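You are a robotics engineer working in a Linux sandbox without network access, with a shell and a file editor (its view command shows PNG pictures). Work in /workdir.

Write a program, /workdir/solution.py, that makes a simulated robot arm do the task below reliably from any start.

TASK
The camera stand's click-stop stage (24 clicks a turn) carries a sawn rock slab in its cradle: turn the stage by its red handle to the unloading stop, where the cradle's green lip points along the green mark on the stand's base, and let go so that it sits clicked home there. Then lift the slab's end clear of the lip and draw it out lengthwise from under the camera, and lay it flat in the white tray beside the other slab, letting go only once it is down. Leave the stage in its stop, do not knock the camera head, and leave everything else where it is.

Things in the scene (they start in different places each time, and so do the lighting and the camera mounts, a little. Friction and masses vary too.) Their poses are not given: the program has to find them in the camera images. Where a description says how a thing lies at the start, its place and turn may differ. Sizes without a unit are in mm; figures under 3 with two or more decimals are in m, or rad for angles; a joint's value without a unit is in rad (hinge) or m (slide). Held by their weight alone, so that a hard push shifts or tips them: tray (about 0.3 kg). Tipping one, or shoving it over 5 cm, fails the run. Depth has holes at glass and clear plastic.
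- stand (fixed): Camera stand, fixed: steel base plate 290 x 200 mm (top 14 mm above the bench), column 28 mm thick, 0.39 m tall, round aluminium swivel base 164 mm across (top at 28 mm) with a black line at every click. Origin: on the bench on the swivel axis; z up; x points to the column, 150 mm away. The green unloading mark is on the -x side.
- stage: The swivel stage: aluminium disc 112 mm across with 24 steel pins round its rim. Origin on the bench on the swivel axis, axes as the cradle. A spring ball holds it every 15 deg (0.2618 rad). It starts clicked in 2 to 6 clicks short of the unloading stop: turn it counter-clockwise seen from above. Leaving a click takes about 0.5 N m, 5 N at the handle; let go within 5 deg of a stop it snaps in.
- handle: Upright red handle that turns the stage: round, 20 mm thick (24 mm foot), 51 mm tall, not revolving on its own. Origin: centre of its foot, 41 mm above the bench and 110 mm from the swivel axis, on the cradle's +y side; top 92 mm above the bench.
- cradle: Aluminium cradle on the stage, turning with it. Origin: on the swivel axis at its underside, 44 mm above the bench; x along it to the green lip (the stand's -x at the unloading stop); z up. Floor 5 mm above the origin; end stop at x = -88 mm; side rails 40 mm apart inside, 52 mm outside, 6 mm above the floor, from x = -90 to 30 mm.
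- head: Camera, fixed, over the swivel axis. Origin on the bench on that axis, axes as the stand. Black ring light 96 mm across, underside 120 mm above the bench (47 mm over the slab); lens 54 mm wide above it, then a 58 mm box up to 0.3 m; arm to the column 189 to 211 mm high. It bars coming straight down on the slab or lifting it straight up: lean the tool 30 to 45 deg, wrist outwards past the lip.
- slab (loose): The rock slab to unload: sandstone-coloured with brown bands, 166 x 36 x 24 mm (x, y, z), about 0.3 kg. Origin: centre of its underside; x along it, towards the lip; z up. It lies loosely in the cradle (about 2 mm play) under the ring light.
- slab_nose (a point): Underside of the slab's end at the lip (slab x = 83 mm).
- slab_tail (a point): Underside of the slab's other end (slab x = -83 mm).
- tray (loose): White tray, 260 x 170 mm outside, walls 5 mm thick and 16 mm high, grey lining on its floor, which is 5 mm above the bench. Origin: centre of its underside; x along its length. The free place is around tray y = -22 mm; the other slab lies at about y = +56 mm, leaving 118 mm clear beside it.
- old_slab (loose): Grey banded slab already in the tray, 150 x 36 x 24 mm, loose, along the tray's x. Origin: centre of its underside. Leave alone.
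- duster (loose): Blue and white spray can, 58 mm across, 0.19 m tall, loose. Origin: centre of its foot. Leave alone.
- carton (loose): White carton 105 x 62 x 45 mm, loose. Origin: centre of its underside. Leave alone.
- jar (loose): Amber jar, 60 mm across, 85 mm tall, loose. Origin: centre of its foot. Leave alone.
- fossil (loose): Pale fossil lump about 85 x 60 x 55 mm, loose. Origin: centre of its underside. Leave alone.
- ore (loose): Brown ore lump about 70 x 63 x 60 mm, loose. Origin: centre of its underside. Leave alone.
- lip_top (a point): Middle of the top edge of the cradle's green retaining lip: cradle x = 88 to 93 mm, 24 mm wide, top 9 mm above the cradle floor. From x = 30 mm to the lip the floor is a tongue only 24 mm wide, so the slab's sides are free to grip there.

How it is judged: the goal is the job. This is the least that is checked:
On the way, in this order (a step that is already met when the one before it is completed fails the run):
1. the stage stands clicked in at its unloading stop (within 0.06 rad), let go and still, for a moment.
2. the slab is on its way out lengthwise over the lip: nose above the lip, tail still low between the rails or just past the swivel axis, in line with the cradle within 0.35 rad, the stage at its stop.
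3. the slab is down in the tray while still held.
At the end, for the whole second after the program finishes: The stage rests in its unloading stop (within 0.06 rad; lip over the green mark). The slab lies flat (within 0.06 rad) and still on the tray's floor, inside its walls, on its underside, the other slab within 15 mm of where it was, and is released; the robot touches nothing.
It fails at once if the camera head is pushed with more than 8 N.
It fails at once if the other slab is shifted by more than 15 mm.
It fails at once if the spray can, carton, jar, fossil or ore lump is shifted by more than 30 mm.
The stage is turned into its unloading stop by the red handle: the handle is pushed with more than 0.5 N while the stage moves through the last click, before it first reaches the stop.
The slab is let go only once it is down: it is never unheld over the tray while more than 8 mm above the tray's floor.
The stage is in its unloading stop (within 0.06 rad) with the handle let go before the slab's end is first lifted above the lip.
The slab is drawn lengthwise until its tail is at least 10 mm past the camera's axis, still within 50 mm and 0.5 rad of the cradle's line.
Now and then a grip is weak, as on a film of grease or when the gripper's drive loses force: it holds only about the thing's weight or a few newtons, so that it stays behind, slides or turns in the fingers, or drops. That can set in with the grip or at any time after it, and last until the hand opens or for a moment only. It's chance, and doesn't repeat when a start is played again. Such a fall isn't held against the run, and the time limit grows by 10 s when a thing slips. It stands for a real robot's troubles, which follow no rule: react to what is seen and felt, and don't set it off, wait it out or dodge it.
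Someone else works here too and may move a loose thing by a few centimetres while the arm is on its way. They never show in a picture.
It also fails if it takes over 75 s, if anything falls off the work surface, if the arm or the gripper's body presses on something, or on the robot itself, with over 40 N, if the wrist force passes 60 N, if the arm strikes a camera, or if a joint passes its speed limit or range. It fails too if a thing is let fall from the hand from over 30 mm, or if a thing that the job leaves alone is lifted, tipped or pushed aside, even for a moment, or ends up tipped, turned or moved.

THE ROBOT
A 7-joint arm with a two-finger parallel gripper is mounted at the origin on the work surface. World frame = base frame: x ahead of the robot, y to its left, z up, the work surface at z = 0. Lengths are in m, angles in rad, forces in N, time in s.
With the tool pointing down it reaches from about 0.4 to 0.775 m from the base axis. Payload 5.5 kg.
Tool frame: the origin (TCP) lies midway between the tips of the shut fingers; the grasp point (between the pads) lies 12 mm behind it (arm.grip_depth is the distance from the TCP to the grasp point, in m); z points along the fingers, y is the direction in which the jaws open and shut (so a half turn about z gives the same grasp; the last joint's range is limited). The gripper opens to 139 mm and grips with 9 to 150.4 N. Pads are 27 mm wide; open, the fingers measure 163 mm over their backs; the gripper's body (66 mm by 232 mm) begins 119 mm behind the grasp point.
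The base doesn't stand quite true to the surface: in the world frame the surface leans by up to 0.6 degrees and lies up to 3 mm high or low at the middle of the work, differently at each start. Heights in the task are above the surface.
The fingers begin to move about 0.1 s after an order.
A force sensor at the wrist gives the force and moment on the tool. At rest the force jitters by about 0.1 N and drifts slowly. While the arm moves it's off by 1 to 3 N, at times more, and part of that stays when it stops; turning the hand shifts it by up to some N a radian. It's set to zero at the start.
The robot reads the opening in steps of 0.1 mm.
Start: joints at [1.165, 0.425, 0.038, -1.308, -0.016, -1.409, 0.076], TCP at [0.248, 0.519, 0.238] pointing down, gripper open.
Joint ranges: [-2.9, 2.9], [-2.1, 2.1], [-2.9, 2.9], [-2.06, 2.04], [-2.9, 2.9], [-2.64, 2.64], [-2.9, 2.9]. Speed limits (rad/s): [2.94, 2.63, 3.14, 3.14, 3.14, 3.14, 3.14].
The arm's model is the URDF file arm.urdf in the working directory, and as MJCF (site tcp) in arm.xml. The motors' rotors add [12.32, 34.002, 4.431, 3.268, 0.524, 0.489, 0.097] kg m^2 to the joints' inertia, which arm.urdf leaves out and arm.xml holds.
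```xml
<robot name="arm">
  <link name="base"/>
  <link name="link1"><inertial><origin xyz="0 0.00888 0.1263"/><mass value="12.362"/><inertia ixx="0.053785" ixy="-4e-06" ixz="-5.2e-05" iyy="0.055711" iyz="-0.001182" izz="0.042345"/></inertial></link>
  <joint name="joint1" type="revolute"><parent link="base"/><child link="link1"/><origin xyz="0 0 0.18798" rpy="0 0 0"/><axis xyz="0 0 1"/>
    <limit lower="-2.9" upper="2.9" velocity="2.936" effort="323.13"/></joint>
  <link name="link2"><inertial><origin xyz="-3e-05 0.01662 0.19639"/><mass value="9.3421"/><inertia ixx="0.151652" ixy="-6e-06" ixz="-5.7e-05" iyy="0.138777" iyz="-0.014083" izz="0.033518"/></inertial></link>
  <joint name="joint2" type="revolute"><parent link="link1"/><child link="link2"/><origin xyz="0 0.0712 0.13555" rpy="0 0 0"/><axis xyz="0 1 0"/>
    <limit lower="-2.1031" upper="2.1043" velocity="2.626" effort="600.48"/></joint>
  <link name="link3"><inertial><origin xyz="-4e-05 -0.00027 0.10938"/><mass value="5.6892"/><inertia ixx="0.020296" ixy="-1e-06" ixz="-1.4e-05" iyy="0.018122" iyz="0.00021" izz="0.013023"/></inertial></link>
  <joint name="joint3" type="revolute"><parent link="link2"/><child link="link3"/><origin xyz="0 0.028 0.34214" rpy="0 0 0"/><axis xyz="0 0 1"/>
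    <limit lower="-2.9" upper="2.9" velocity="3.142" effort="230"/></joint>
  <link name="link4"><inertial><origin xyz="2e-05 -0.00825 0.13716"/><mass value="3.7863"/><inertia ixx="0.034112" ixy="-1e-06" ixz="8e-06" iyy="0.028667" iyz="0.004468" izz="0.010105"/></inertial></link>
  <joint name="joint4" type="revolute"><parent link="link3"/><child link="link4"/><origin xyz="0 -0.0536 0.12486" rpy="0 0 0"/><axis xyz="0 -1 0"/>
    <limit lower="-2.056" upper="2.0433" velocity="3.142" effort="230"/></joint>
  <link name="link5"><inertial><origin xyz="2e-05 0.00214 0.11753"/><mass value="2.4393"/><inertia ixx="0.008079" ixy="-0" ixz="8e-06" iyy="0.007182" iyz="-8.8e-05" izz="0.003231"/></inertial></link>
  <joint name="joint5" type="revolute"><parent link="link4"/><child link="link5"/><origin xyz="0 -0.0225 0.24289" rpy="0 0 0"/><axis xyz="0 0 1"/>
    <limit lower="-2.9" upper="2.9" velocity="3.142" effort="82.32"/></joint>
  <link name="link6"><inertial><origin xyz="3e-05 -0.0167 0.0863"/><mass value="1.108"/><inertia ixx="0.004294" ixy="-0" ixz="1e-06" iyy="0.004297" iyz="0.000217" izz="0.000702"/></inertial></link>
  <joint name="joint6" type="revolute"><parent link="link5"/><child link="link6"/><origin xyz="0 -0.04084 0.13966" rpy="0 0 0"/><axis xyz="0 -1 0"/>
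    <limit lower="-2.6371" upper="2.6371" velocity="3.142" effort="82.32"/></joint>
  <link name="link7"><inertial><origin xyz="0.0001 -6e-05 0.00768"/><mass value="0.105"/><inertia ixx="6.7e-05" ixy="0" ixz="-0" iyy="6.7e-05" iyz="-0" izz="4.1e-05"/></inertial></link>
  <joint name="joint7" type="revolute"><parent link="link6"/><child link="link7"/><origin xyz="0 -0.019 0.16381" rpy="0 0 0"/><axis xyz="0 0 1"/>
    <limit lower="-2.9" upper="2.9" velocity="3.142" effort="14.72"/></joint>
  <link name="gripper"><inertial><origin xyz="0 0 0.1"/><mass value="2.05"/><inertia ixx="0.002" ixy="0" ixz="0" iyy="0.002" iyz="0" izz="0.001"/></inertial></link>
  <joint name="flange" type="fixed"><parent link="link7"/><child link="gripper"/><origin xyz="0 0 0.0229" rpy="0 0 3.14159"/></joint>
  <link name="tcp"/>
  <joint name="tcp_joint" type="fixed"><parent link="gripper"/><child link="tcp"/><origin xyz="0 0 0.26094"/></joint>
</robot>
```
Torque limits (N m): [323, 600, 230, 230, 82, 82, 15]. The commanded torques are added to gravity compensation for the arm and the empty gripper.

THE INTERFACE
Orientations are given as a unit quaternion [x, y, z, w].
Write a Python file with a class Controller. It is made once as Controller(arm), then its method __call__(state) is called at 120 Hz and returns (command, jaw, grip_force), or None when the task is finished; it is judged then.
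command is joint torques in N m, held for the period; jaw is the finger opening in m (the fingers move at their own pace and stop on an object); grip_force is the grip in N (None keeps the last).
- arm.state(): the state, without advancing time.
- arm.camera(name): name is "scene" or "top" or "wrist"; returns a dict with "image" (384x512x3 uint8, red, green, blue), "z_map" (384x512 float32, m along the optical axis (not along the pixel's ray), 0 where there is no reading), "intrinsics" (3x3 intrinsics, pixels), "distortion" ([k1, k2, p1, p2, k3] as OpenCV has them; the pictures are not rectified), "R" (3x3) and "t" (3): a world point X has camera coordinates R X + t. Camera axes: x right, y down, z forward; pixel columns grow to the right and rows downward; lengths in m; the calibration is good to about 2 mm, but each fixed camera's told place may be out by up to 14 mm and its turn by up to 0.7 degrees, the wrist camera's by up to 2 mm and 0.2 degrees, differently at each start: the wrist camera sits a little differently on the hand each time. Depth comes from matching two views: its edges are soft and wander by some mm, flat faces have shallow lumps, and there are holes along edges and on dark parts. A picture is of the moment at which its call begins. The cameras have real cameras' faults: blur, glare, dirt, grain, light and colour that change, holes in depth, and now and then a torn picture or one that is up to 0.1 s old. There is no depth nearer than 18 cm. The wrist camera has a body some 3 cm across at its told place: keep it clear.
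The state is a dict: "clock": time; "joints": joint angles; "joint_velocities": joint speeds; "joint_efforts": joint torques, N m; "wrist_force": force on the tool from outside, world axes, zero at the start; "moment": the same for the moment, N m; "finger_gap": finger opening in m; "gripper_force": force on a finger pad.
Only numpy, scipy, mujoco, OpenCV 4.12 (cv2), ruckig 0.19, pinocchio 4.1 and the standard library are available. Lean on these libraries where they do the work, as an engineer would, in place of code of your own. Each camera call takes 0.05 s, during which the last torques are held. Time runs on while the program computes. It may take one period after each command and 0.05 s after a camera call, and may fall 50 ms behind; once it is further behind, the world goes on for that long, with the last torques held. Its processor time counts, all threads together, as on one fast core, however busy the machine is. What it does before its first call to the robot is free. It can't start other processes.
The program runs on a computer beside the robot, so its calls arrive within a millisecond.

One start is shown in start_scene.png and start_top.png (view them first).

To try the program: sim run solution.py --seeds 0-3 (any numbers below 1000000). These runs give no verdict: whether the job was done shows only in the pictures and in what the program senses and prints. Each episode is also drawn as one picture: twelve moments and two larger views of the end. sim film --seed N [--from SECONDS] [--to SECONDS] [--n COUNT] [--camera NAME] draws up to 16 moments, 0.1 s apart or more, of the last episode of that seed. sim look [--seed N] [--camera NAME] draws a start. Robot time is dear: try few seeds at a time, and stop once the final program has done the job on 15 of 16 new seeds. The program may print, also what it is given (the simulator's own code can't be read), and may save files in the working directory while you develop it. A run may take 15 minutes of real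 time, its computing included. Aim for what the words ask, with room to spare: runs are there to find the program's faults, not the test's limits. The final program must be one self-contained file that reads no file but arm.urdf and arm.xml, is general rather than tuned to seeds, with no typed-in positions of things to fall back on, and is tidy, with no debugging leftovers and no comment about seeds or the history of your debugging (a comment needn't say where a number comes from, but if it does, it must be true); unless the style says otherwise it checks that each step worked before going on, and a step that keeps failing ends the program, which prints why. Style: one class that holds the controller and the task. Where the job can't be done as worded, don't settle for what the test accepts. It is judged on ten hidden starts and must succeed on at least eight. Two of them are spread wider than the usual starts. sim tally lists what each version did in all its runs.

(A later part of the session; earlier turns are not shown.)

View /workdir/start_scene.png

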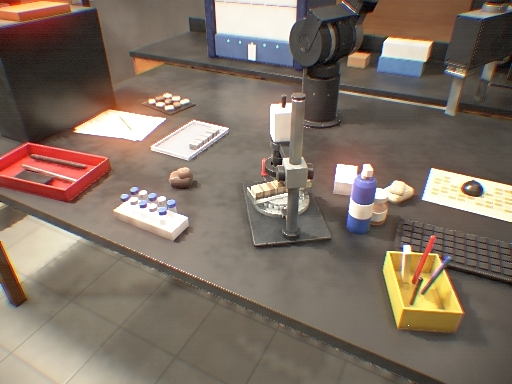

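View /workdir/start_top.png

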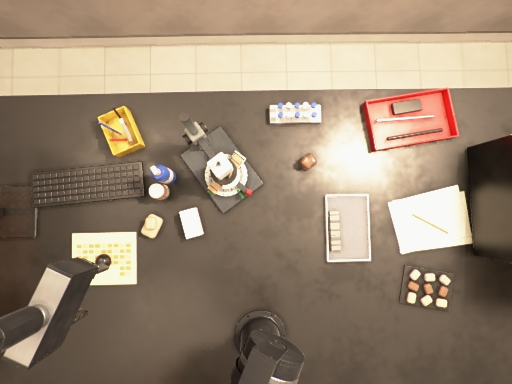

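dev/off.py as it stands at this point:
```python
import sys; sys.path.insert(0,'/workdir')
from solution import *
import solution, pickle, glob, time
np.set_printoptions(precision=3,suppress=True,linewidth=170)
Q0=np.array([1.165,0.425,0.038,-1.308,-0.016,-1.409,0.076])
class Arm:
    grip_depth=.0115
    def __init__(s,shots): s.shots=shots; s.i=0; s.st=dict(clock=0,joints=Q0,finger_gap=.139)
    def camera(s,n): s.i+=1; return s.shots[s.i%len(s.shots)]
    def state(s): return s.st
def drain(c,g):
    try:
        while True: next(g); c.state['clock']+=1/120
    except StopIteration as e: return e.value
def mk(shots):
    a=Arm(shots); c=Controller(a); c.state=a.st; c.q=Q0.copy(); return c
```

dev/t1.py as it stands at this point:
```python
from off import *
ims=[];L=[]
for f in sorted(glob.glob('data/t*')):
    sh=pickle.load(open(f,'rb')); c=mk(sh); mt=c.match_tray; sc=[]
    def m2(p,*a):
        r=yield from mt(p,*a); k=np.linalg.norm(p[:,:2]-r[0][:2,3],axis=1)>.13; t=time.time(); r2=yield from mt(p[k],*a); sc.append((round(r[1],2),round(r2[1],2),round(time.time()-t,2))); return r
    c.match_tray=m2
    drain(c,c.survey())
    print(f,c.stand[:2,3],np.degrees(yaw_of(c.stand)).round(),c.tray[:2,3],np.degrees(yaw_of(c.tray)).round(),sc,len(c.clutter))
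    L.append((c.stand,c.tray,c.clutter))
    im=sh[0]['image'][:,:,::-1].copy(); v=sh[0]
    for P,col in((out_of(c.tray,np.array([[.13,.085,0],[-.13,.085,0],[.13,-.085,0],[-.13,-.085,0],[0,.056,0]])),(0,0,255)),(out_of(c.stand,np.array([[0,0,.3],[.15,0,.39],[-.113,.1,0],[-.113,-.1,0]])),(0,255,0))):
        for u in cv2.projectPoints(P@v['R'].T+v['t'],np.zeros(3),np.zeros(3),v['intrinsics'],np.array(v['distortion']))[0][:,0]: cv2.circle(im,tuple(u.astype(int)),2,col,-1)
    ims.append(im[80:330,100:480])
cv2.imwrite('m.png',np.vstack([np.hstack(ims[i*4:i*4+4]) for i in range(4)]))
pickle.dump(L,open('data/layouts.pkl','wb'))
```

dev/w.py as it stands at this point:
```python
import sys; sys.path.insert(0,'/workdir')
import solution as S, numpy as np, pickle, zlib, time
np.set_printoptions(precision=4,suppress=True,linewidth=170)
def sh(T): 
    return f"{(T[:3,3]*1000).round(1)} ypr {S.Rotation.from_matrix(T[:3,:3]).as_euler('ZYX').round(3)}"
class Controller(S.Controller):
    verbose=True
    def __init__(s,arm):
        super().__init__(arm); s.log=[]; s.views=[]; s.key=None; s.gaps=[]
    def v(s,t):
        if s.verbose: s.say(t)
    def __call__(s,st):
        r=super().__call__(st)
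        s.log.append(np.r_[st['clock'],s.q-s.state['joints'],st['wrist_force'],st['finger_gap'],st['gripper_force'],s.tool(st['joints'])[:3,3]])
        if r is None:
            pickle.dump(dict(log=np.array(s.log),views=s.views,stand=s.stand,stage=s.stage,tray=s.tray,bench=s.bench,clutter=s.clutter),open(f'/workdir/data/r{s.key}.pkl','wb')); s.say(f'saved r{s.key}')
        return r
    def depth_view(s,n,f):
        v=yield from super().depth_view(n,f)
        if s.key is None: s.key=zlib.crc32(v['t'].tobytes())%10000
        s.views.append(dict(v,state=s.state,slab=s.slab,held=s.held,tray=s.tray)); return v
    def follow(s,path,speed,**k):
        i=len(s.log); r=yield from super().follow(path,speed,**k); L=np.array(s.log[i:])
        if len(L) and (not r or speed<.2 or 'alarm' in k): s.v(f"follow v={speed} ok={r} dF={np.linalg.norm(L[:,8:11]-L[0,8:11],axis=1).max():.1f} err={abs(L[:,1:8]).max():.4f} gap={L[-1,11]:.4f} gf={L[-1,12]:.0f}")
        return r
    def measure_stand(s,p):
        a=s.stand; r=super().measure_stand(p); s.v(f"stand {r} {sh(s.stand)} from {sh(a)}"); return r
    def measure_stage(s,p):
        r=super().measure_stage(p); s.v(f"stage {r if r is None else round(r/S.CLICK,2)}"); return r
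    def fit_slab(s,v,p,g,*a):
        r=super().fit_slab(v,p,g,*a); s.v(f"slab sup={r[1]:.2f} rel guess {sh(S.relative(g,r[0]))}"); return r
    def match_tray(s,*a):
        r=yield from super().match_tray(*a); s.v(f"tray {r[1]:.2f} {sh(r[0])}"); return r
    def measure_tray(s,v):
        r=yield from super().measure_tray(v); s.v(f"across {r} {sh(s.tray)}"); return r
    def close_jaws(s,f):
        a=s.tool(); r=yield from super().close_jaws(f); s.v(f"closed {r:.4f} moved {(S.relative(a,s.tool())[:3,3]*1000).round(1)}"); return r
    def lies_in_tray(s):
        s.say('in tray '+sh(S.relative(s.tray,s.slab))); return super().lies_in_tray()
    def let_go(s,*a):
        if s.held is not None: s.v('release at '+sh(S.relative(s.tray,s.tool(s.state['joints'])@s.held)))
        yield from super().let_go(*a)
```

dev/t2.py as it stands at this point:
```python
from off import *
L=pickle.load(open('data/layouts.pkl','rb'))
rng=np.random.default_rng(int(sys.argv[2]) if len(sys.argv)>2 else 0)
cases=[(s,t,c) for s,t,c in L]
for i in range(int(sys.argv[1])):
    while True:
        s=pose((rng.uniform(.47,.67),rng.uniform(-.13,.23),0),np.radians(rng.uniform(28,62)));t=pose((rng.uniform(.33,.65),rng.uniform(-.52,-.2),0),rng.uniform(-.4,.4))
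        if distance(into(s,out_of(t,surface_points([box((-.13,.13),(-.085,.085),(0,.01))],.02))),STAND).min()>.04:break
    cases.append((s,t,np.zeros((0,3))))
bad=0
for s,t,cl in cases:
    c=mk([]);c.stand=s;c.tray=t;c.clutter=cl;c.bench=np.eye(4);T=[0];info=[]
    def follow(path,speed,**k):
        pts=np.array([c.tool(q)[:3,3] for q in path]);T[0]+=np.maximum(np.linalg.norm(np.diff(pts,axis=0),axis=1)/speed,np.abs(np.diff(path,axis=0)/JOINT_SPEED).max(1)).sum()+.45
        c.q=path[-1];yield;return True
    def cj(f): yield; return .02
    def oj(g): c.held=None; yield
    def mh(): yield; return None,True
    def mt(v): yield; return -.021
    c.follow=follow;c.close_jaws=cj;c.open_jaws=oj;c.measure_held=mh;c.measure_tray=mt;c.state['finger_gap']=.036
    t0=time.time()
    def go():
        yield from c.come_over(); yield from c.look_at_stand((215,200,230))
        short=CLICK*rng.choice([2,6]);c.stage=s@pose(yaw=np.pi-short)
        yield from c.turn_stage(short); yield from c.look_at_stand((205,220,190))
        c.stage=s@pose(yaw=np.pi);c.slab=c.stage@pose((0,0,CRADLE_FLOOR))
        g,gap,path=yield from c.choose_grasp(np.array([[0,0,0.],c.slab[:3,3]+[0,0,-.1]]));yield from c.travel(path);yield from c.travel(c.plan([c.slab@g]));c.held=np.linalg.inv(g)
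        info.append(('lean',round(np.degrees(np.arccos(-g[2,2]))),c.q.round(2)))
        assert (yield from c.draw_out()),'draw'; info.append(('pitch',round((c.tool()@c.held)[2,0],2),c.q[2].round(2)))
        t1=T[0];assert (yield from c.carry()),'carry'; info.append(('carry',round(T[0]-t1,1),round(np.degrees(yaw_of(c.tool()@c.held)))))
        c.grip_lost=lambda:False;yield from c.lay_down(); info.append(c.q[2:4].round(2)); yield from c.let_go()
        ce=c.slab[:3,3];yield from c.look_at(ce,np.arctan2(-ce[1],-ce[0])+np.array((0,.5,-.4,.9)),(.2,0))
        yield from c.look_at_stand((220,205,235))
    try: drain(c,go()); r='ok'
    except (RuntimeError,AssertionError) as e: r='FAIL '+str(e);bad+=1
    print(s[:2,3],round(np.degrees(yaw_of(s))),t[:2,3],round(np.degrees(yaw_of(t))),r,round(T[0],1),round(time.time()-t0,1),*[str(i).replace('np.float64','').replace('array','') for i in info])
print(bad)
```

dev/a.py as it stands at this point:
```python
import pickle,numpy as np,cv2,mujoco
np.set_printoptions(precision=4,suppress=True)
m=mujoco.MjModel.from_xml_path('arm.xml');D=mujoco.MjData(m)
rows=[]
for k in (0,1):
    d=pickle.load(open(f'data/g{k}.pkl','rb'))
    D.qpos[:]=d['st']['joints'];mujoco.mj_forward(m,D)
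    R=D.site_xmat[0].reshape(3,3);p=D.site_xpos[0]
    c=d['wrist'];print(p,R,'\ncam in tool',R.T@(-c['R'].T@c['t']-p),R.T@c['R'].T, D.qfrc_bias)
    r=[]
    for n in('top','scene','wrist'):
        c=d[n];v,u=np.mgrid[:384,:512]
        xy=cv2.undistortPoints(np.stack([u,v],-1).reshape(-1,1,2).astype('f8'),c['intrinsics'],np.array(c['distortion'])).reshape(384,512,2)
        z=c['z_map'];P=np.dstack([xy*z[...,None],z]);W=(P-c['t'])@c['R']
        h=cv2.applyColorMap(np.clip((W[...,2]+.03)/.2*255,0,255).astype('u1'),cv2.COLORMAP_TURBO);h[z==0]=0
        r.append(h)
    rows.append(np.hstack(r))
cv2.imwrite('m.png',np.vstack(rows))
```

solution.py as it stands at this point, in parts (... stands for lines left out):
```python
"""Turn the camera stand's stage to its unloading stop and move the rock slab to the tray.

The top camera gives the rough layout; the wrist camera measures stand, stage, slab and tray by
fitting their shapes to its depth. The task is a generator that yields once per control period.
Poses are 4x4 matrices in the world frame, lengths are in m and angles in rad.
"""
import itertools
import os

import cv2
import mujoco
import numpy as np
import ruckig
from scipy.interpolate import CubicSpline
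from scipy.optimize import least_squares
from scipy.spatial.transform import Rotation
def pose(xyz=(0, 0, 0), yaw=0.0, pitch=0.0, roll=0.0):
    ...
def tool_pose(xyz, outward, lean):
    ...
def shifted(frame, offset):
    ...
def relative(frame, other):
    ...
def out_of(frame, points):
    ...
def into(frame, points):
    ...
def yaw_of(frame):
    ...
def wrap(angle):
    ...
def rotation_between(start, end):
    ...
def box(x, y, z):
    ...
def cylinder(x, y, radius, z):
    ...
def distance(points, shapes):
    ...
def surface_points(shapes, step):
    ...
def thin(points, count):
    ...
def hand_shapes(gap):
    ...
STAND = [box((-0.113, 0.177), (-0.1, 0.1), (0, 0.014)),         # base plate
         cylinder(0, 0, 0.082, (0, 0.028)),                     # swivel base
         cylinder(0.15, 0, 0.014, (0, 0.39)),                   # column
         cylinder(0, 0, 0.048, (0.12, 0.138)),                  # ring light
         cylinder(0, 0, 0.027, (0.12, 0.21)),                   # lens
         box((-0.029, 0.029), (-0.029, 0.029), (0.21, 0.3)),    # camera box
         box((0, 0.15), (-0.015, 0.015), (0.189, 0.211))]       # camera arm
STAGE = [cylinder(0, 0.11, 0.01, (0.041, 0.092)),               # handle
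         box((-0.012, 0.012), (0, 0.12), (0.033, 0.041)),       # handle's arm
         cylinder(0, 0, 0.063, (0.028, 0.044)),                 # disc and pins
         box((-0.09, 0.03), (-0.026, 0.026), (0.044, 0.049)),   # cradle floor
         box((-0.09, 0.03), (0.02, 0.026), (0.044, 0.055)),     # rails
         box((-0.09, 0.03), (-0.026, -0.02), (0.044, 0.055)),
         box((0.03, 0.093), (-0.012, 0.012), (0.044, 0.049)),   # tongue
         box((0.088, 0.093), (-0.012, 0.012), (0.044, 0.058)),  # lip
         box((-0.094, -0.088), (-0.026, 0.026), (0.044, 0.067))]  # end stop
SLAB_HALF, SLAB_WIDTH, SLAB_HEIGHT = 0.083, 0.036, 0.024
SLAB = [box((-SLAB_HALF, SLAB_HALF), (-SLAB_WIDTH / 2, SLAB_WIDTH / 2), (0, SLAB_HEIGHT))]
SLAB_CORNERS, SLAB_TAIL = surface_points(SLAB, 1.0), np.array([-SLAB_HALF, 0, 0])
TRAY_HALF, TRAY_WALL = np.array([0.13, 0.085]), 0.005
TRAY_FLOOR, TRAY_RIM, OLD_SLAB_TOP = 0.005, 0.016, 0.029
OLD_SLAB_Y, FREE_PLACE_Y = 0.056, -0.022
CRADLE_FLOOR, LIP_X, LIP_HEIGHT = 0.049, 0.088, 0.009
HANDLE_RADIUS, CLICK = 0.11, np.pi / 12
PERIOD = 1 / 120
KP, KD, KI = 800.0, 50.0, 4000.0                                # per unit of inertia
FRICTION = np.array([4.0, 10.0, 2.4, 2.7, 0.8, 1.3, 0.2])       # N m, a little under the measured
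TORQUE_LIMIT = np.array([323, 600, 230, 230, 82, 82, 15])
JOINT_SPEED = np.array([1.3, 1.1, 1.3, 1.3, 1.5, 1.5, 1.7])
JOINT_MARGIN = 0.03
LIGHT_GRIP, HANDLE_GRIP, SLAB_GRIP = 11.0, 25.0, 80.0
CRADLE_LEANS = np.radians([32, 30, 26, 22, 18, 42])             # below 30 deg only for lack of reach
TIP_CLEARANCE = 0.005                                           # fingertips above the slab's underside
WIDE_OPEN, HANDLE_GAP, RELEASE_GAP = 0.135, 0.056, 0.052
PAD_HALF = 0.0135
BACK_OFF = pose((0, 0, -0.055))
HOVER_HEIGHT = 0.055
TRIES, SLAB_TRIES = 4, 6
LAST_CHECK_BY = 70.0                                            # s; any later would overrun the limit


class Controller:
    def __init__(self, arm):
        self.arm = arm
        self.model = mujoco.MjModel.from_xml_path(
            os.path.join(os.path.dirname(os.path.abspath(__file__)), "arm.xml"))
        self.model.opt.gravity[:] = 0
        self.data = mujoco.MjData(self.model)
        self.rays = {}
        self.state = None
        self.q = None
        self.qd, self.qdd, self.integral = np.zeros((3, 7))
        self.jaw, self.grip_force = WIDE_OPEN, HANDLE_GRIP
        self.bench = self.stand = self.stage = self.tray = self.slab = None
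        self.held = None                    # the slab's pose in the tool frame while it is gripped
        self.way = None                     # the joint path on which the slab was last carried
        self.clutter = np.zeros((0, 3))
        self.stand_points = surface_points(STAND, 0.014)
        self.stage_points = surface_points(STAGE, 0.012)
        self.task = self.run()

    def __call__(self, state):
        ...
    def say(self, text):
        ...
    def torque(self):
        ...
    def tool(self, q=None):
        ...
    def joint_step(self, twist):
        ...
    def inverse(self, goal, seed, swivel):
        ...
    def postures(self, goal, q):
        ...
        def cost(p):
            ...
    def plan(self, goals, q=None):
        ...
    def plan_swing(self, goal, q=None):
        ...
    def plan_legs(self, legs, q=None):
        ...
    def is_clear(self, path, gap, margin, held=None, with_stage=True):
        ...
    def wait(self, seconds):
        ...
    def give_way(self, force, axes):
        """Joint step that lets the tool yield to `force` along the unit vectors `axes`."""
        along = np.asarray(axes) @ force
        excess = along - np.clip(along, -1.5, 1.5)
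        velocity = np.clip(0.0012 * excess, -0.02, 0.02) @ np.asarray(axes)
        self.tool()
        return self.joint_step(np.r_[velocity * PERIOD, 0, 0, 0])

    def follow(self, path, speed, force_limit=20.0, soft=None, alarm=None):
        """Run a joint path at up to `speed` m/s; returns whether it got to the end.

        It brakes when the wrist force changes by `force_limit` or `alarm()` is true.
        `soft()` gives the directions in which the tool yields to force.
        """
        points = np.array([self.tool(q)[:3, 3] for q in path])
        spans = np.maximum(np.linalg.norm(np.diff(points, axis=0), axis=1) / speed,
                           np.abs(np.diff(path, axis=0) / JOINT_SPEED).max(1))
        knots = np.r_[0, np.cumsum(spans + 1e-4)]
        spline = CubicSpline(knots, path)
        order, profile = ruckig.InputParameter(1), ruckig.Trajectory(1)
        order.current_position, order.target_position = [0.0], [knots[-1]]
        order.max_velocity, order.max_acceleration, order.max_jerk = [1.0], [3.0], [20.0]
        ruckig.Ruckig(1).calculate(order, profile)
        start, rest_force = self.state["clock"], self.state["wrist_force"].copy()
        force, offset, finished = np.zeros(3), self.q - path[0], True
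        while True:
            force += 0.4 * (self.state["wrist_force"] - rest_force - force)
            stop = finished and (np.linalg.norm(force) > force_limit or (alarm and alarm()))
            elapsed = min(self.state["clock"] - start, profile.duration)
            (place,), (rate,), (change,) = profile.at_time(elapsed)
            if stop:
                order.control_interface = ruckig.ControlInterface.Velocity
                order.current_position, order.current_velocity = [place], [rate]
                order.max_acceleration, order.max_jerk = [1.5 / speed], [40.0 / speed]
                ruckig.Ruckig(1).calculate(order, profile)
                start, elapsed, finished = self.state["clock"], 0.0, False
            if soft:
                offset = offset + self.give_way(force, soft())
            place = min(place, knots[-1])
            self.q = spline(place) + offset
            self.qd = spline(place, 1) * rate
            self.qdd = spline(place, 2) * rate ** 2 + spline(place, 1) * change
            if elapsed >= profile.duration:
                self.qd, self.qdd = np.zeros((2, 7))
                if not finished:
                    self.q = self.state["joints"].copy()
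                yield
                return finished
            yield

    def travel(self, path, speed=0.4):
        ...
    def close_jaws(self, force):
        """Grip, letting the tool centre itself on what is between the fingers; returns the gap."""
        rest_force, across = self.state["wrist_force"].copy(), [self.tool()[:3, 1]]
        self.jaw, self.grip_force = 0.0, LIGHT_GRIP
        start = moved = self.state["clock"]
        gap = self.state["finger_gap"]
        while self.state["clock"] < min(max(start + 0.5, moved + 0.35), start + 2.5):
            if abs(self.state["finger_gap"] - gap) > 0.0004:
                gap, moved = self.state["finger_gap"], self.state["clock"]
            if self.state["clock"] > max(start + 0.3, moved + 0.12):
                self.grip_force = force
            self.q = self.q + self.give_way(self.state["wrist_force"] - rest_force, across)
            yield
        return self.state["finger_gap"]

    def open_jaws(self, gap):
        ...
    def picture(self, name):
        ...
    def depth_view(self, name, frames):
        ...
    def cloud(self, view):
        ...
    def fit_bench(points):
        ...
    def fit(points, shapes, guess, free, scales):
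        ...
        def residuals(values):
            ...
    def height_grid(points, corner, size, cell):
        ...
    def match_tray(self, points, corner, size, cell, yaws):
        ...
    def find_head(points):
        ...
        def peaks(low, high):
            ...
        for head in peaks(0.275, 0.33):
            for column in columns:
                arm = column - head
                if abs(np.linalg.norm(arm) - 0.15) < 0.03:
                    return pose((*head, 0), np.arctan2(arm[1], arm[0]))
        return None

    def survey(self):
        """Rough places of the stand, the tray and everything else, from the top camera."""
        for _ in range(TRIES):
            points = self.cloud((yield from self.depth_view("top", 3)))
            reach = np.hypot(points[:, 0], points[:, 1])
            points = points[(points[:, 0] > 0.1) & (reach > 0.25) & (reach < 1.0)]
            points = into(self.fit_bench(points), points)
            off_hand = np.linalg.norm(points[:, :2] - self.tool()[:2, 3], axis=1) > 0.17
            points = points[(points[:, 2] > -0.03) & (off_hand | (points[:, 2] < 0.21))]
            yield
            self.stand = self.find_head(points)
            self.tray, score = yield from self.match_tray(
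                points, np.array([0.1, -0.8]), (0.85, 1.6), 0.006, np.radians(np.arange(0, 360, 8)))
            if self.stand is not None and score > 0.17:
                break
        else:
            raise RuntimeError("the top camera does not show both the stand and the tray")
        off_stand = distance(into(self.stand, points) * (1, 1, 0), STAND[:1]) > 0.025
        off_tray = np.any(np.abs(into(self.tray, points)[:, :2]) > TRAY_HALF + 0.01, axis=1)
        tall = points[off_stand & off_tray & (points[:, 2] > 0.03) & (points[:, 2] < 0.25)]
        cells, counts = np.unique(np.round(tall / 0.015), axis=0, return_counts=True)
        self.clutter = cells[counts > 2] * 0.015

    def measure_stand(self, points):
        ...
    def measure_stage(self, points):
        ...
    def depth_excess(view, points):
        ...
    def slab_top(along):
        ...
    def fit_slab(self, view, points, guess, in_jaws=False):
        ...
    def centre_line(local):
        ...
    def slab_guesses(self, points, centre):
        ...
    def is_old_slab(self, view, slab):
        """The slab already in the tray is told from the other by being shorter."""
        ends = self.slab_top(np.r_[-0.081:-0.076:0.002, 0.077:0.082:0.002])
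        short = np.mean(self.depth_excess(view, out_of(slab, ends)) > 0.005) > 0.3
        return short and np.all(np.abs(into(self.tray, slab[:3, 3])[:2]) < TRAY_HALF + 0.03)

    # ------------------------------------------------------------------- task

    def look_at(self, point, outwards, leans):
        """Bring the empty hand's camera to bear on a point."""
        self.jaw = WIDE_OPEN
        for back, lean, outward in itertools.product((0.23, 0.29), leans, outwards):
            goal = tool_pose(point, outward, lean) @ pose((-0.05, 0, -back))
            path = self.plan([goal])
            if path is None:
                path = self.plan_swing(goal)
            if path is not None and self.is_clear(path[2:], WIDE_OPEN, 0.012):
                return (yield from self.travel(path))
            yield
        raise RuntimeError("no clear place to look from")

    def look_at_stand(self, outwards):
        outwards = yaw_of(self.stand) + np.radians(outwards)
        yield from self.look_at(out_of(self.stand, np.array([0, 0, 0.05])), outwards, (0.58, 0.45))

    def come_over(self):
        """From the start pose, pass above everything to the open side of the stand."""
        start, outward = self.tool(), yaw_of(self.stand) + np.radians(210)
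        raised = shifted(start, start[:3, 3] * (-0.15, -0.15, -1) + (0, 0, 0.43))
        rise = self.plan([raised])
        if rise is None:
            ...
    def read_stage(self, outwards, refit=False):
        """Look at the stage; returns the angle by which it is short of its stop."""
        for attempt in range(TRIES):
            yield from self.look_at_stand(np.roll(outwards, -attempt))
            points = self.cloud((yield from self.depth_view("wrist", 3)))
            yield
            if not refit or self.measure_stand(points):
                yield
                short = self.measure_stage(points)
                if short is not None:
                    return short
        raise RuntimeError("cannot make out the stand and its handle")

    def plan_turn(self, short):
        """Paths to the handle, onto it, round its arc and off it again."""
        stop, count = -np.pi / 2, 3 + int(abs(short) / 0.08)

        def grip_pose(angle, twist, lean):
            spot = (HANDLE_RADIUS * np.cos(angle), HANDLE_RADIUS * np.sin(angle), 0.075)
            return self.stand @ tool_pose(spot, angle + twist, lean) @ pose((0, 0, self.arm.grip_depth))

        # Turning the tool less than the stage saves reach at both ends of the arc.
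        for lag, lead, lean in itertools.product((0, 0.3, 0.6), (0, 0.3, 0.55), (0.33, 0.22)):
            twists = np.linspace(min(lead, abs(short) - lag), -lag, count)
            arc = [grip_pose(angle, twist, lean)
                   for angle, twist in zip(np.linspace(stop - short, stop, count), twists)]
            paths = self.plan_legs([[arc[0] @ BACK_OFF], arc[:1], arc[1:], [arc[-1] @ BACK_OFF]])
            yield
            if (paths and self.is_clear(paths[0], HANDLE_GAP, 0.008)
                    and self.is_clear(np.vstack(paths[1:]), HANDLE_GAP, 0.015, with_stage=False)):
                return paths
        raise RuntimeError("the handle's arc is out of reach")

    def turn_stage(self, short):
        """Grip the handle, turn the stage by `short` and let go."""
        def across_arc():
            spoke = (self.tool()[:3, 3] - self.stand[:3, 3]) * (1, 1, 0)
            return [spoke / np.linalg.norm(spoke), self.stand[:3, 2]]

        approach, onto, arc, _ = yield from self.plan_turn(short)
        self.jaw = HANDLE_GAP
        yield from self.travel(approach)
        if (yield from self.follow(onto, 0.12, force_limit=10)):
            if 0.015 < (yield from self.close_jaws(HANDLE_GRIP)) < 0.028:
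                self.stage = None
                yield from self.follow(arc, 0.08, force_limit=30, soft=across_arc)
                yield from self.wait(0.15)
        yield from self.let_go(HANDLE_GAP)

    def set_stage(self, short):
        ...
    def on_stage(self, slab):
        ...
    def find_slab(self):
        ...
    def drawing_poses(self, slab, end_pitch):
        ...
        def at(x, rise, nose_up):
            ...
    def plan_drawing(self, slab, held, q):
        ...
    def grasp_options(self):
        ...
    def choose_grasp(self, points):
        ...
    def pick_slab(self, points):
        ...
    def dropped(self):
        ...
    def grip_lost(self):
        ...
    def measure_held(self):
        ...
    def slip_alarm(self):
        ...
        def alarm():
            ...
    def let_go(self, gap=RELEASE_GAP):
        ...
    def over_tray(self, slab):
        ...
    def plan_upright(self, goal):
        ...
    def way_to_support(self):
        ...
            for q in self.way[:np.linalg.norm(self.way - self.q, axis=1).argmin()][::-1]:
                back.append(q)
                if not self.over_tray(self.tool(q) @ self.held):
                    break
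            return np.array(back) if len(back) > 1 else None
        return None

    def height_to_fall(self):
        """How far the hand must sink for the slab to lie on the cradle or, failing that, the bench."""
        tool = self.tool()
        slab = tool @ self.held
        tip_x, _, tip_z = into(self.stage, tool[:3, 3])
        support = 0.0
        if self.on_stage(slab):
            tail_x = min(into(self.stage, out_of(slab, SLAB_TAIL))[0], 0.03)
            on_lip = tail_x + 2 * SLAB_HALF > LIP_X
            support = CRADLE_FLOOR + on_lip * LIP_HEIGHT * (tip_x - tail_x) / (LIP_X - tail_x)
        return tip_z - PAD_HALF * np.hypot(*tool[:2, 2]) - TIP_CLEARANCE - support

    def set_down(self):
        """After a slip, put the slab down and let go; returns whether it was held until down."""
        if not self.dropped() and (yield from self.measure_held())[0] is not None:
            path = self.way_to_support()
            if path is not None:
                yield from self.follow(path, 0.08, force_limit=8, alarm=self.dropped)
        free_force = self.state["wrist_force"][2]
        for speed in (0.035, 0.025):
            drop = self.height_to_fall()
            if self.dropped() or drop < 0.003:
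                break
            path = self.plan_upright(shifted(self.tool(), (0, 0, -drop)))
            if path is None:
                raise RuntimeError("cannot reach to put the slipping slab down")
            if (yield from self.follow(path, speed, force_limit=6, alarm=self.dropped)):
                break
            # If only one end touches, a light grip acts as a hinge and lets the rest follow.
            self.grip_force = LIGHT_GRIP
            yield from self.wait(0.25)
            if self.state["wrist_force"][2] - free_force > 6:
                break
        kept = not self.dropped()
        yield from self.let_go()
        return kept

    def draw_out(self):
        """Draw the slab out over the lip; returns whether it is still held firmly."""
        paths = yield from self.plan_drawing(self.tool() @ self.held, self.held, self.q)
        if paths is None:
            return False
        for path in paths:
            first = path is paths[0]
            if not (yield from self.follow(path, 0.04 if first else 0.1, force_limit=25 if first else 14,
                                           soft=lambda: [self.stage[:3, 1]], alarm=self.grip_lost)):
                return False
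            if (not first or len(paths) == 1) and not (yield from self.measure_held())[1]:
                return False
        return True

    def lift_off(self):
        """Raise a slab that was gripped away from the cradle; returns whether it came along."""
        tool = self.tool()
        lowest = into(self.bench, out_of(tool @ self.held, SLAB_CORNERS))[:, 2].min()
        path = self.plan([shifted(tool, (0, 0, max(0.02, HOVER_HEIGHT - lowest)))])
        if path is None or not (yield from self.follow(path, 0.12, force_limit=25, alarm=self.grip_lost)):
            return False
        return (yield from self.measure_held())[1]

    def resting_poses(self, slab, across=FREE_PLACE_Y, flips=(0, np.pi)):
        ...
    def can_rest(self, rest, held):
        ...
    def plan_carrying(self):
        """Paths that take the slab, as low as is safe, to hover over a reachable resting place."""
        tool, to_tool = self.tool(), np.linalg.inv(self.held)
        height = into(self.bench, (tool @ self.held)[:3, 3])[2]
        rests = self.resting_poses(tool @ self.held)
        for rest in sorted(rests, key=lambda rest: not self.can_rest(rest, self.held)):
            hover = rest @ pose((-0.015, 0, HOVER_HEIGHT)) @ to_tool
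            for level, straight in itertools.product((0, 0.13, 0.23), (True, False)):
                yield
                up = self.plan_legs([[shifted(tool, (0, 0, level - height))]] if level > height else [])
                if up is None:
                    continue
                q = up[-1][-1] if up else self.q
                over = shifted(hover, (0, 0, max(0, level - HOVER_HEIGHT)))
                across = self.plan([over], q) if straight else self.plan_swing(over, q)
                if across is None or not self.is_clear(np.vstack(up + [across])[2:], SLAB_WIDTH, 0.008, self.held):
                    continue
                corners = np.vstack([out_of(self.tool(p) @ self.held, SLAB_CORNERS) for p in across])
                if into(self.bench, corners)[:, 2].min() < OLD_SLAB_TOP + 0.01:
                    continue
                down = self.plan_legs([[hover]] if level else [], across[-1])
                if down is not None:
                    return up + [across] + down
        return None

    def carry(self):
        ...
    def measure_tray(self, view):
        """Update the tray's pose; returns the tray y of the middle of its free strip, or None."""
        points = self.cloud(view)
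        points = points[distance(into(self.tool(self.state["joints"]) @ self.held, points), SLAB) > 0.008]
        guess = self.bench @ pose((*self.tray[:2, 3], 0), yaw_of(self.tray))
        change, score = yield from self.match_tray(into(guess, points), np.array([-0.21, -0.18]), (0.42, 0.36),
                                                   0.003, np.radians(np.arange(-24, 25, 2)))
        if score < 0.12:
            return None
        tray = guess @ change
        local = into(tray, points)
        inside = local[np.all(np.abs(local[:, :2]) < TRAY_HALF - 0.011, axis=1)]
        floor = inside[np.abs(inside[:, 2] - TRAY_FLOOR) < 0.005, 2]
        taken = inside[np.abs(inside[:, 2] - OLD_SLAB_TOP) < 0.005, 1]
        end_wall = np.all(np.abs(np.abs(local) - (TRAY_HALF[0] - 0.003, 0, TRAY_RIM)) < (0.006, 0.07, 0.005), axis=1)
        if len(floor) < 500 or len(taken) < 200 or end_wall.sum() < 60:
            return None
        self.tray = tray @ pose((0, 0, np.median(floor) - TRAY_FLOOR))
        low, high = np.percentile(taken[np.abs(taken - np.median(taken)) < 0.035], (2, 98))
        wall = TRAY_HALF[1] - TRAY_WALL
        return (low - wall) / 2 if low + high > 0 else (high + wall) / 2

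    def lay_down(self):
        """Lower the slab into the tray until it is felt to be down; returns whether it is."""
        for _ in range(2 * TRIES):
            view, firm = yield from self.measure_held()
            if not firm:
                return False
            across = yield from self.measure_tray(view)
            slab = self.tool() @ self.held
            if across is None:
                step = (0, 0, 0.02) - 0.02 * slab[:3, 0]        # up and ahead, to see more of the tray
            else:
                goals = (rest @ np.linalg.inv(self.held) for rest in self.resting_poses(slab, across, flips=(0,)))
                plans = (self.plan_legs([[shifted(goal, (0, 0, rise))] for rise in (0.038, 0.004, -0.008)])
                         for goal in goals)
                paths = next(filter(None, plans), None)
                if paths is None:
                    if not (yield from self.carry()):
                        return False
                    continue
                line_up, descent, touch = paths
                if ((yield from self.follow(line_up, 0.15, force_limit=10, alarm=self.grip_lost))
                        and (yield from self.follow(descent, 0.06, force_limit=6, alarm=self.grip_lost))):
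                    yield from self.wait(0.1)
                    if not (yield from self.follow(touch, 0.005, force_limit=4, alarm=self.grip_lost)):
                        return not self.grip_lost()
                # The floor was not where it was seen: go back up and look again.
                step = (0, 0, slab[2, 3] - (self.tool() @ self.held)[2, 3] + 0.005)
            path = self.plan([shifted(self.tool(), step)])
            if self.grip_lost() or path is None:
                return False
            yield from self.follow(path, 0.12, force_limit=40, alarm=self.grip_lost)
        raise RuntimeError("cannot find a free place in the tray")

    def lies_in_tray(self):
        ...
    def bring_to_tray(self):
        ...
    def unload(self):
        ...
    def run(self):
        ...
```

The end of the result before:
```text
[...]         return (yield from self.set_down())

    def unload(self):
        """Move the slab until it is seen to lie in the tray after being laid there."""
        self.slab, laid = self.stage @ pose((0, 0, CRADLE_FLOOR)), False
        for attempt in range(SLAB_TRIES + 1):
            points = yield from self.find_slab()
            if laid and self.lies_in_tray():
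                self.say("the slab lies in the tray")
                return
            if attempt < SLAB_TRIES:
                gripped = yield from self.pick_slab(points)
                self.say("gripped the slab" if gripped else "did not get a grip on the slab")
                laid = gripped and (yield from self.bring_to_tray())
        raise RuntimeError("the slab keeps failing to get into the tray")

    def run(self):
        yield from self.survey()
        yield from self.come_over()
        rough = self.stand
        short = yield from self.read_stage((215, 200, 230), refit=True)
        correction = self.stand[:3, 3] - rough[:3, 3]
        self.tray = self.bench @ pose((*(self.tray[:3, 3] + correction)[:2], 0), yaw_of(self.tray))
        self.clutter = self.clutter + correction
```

```bash
cd /workdir; python - <<'E'
s=open('solution.py').read()
def rep(a,b):
    global s
    assert s.count(a)==1,a
    s=s.replace(a,b)
def section(a,b,t):
    global s
    i=s.index('    def '+a+'('); j=s.index('    def '+b+'(') if b else len(s)
    s=s[:i]+t.lstrip('\n')+('\n' if b else '')+s[j:]
rep("import os\n","")
rep('''from_xml_path(
            os.path.join(os.path.dirname(os.path.abspath(__file__)), "arm.xml"))''','from_xml_path("arm.xml")')
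rep("force_limit=20.0, soft=None, alarm=None):","force_limit=20.0, soft=None, alarm=None, from_grip=False):")
rep('''        `soft()` gives the directions in which the tool yields to force.
''','''        `soft()` gives the directions in which the tool yields to force. A move straight
        `from_grip` starts under strain, so its force is counted from before the jaws closed.
''')
rep('''        start, rest_force = self.state["clock"], self.state["wrist_force"].copy()
''','''        start = self.state["clock"]
        rest_force = self.free_force if from_grip else self.state["wrist_force"].copy()
''')
rep('''rest_force, across = self.state["wrist_force"].copy(), [''','''self.free_force, across = self.state["wrist_force"].copy(), [''')
rep("- rest_force, across)","- self.free_force, across)")
rep('''        self.bench = self.stand =''','''        self.free_force = np.zeros(3)       # wrist force just before the jaws last closed
        self.bench = self.stand =''')
rep('''            if 0.015 < (yield from self.close_jaws(HANDLE_GRIP)) < 0.028:
                self.stage = None
                yield from self.follow(arc, 0.08, force_limit=30, soft=across_arc)
''','''            yield from self.close_jaws(HANDLE_GRIP)
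            if not handle_lost():
                self.stage = None
                yield from self.follow(arc, 0.08, force_limit=35, soft=across_arc,
                                       alarm=handle_lost, from_grip=True)
''')
rep('''        approach, onto, arc, _ =''','''        def handle_lost():
            return not 0.015 < self.state["finger_gap"] < 0.026

        approach, onto, arc, _ =''')
rep('''what is between the fingers; returns the gap."""''','''what is between the fingers."""''')
rep('''            yield
        return self.state["finger_gap"]
''','''            yield
''')
rep('''        for lag, lead, lean in itertools.product((0, 0.3, 0.6), (0, 0.3, 0.55), (0.33, 0.22)):''','''        options = itertools.product((0.015, 0.004), (0, 0.3, 0.6), (0, 0.3, 0.55), (0.33, 0.22))
        for margin, lag, lead, lean in options:''')
rep("self.is_clear(paths[0], HANDLE_GAP, 0.008)","self.is_clear(paths[0], HANDLE_GAP, margin / 2)")
rep("HANDLE_GAP, 0.015, with_stage","HANDLE_GAP, margin, with_stage")
rep('''            if not (yield from self.follow(path, 0.04 if first else 0.1, force_limit=25 if first else 14,
                                           soft=lambda: [self.stage[:3, 1]], alarm=self.grip_lost)):
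''','''            speed, limit = (0.04, 35) if first else (0.1, 14)
            if not (yield from self.follow(path, speed, limit, soft=lambda: [self.stage[:3, 1]],
                                           alarm=self.grip_lost, from_grip=first)):
''')
rep('''        if path is None or not (yield from self.follow(path, 0.12, force_limit=25, alarm=self.grip_lost)):
''','''        if path is None or not (yield from self.follow(path, 0.12, 35, alarm=self.grip_lost, from_grip=True)):
''')
section('look_at','look_at_stand','''
    def look_at(self, point, outwards, leans):
        """Bring the empty hand's camera to bear on a point, the fingers wide open out of its view."""
        ways = ((WIDE_OPEN, 0.012), (self.jaw, 0.003))          # if it is tight, open them on arrival
        for (gap, margin), back, lean, outward in itertools.product(ways, (0.23, 0.29), leans, outwards):
            goal = tool_pose(point, outward, lean) @ pose((-0.05, 0, -back))
            path = self.plan([goal])
            if path is None:
                path = self.plan_swing(goal)
            if path is not None and self.is_clear(path[2:], gap, margin) and self.is_clear(path[-1:], WIDE_OPEN, 0.012):
                self.jaw = gap
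                yield from self.travel(path)
                if gap < WIDE_OPEN:
                    yield from self.open_jaws(WIDE_OPEN)
                return
            yield
        raise RuntimeError("no clear place to look from")
'''.replace('''if path is not None and self.is_clear(path[2:], gap, margin) and self.is_clear(path[-1:], WIDE_OPEN, 0.012):''','''if (path is not None and self.is_clear(path[2:], gap, margin)
                    and self.is_clear(path[-1:], WIDE_OPEN, 0.012)):'''))
i=s.index('    def survey(');j=s.index('            self.tray, score = yield from self.match_tray(')
s=s[:i]+'''    def overview(self, name):
        """Points within the arm's reach from a fixed camera, their z the height above the bench."""
        points = self.cloud((yield from self.depth_view(name, 3)))
        reach = np.hypot(points[:, 0], points[:, 1])
        points = points[(points[:, 0] > 0.1) & (reach > 0.25) & (reach < 1.0)]
        points = into(self.fit_bench(points), points)
        off_hand = np.linalg.norm(points[:, :2] - self.tool()[:2, 3], axis=1) > 0.17
        yield
        return points[(points[:, 2] > -0.03) & (off_hand | (points[:, 2] < 0.21))]

    def survey(self):
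        """Rough places of the stand, the tray and everything else."""
        for _ in range(TRIES):
            points = yield from self.overview("top")
            self.stand = self.find_head(points)
            if self.stand is None:
                self.stand = self.find_head((yield from self.overview("scene")))
'''+s[j:]
rep("the top camera does not show both","the fixed cameras do not show both")
rep('''                if across is None or not self.is_clear(np.vstack(up + [across])[2:], SLAB_WIDTH, 0.008, self.held):
                    continue
''','''                if across is None:
                    continue
                if not self.is_clear(np.vstack(up + [across])[2:], SLAB_WIDTH, 0.008, self.held):
                    continue
''')
rep('''self.match_tray(into(guess, points), np.array([-0.21, -0.18]), (0.42, 0.36),
                                                   0.003, np''','''self.match_tray(
            into(guess, points), np.array([-0.21, -0.18]), (0.42, 0.36), 0.003, np''')
rep('''        end_wall = np.all(np.abs(np.abs(local) - (TRAY_HALF[0] - 0.003, 0, TRAY_RIM)) < (0.006, 0.07, 0.005), axis=1)
''','''        from_end_wall = np.abs(np.abs(local) - (TRAY_HALF[0] - TRAY_WALL / 2, 0, TRAY_RIM))
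        end_wall = np.all(from_end_wall < (0.006, 0.07, 0.005), axis=1)
''')
rep('''                goals = (rest @ np.linalg.inv(self.held) for rest in self.resting_poses(slab, across, flips=(0,)))
''','''                to_tool = np.linalg.inv(self.held)
                goals = (rest @ to_tool for rest in self.resting_poses(slab, across, flips=(0,)))
''')
rep("# s; any later would overrun the limit","# s; after this there is no time for it")
rep("(0, 0, 0.02) - 0.02 * slab[:3, 0]","(0, 0, 0.02) - 0.02 * slab[:3, 0]")
s=s.replace("height_to_fall","height_to_sink")
rep("The top camera gives the rough layout","The fixed cameras give the rough layout")
open('solution.py','w').write(s)
t=open('dev/w.py').read()
t=t.replace("def follow(s,path,speed,**k):","def follow(s,path,speed,*a,**k):").replace("follow(path,speed,**k)","follow(path,speed,*a,**k)").replace('closed {r:.4f}','closed')
open('dev/w.py','w').write(t)
t=open('dev/t2.py').read()
t=t.replace("def follow(path,speed,**k):","def follow(path,speed,*a,**k):").replace("def cj(f): yield; return .02","def cj(f): c.state['finger_gap']=.02; yield").replace("def oj(g): c.held=None;","def oj(g): c.held=None; c.jaw=g;").replace("c.state['finger_gap']=.036","c.grip_lost=lambda:False")
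t=t.replace("c.q=path[-1];yield;return True","c.q=path[-1];yield;return speed>.01")
open('dev/t2.py','w').write(t)
E
awk 'length>110{print FNR": "length}' solution.py
cat > dev/t5.py <<'E'
from off import *
for k in (0,1):
    d=pickle.load(open(f'data/g{k}.pkl','rb'));c=mk([d['scene']]);r=c.find_head(drain(c,c.overview('scene')));print(r[:2,3],yaw_of(r))
E
python dev/t5.py; python dev/t1.py | cut -c1-100 | head -4; python dev/t2.py 300 2 > t2.log; grep FAIL t2.log; grep -o "'lean', [0-9]*" t2.log | sort | uniq -c; grep -c "carry', ([0-9.]*), -\?[0-9][0-9]\?)" t2.log
```

```text
1135: 114
[ 0.471 -0.848] -2.7318891629808926
[0.639 0.15 ] 0.9717002371080804
data/t0070.pkl [ 0.564 -0.086] 48.0 [ 0.529 -0.401] 16.0 [(0.38, 0.08, 0.32)] 350
data/t0420.pkl [0.63  0.165] 41.0 [ 0.517 -0.269] 0.0 [(0.38, 0.06, 0.31)] 378
data/t0895.pkl [0.594 0.124] 37.0 [ 0.469 -0.389] -8.0 [(0.33, 0.04, 0.33)] 382
data/t1550.pkl [0.581 0.021] 39.0 [ 0.601 -0.281] 16.0 [(0.35, 0.05, 0.32)] 432
[0.471 0.14 ] 29 [ 0.526 -0.347] 19 FAIL there is no room to grip the slab 11.1 0.2
[0.474 0.184] 32 [ 0.353 -0.259] -8 FAIL there is no room to grip the slab 8.0 0.1
      7 'lean', 18
     10 'lean', 22
     17 'lean', 26
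      9 'lean', 30
    271 'lean', 32
15
```

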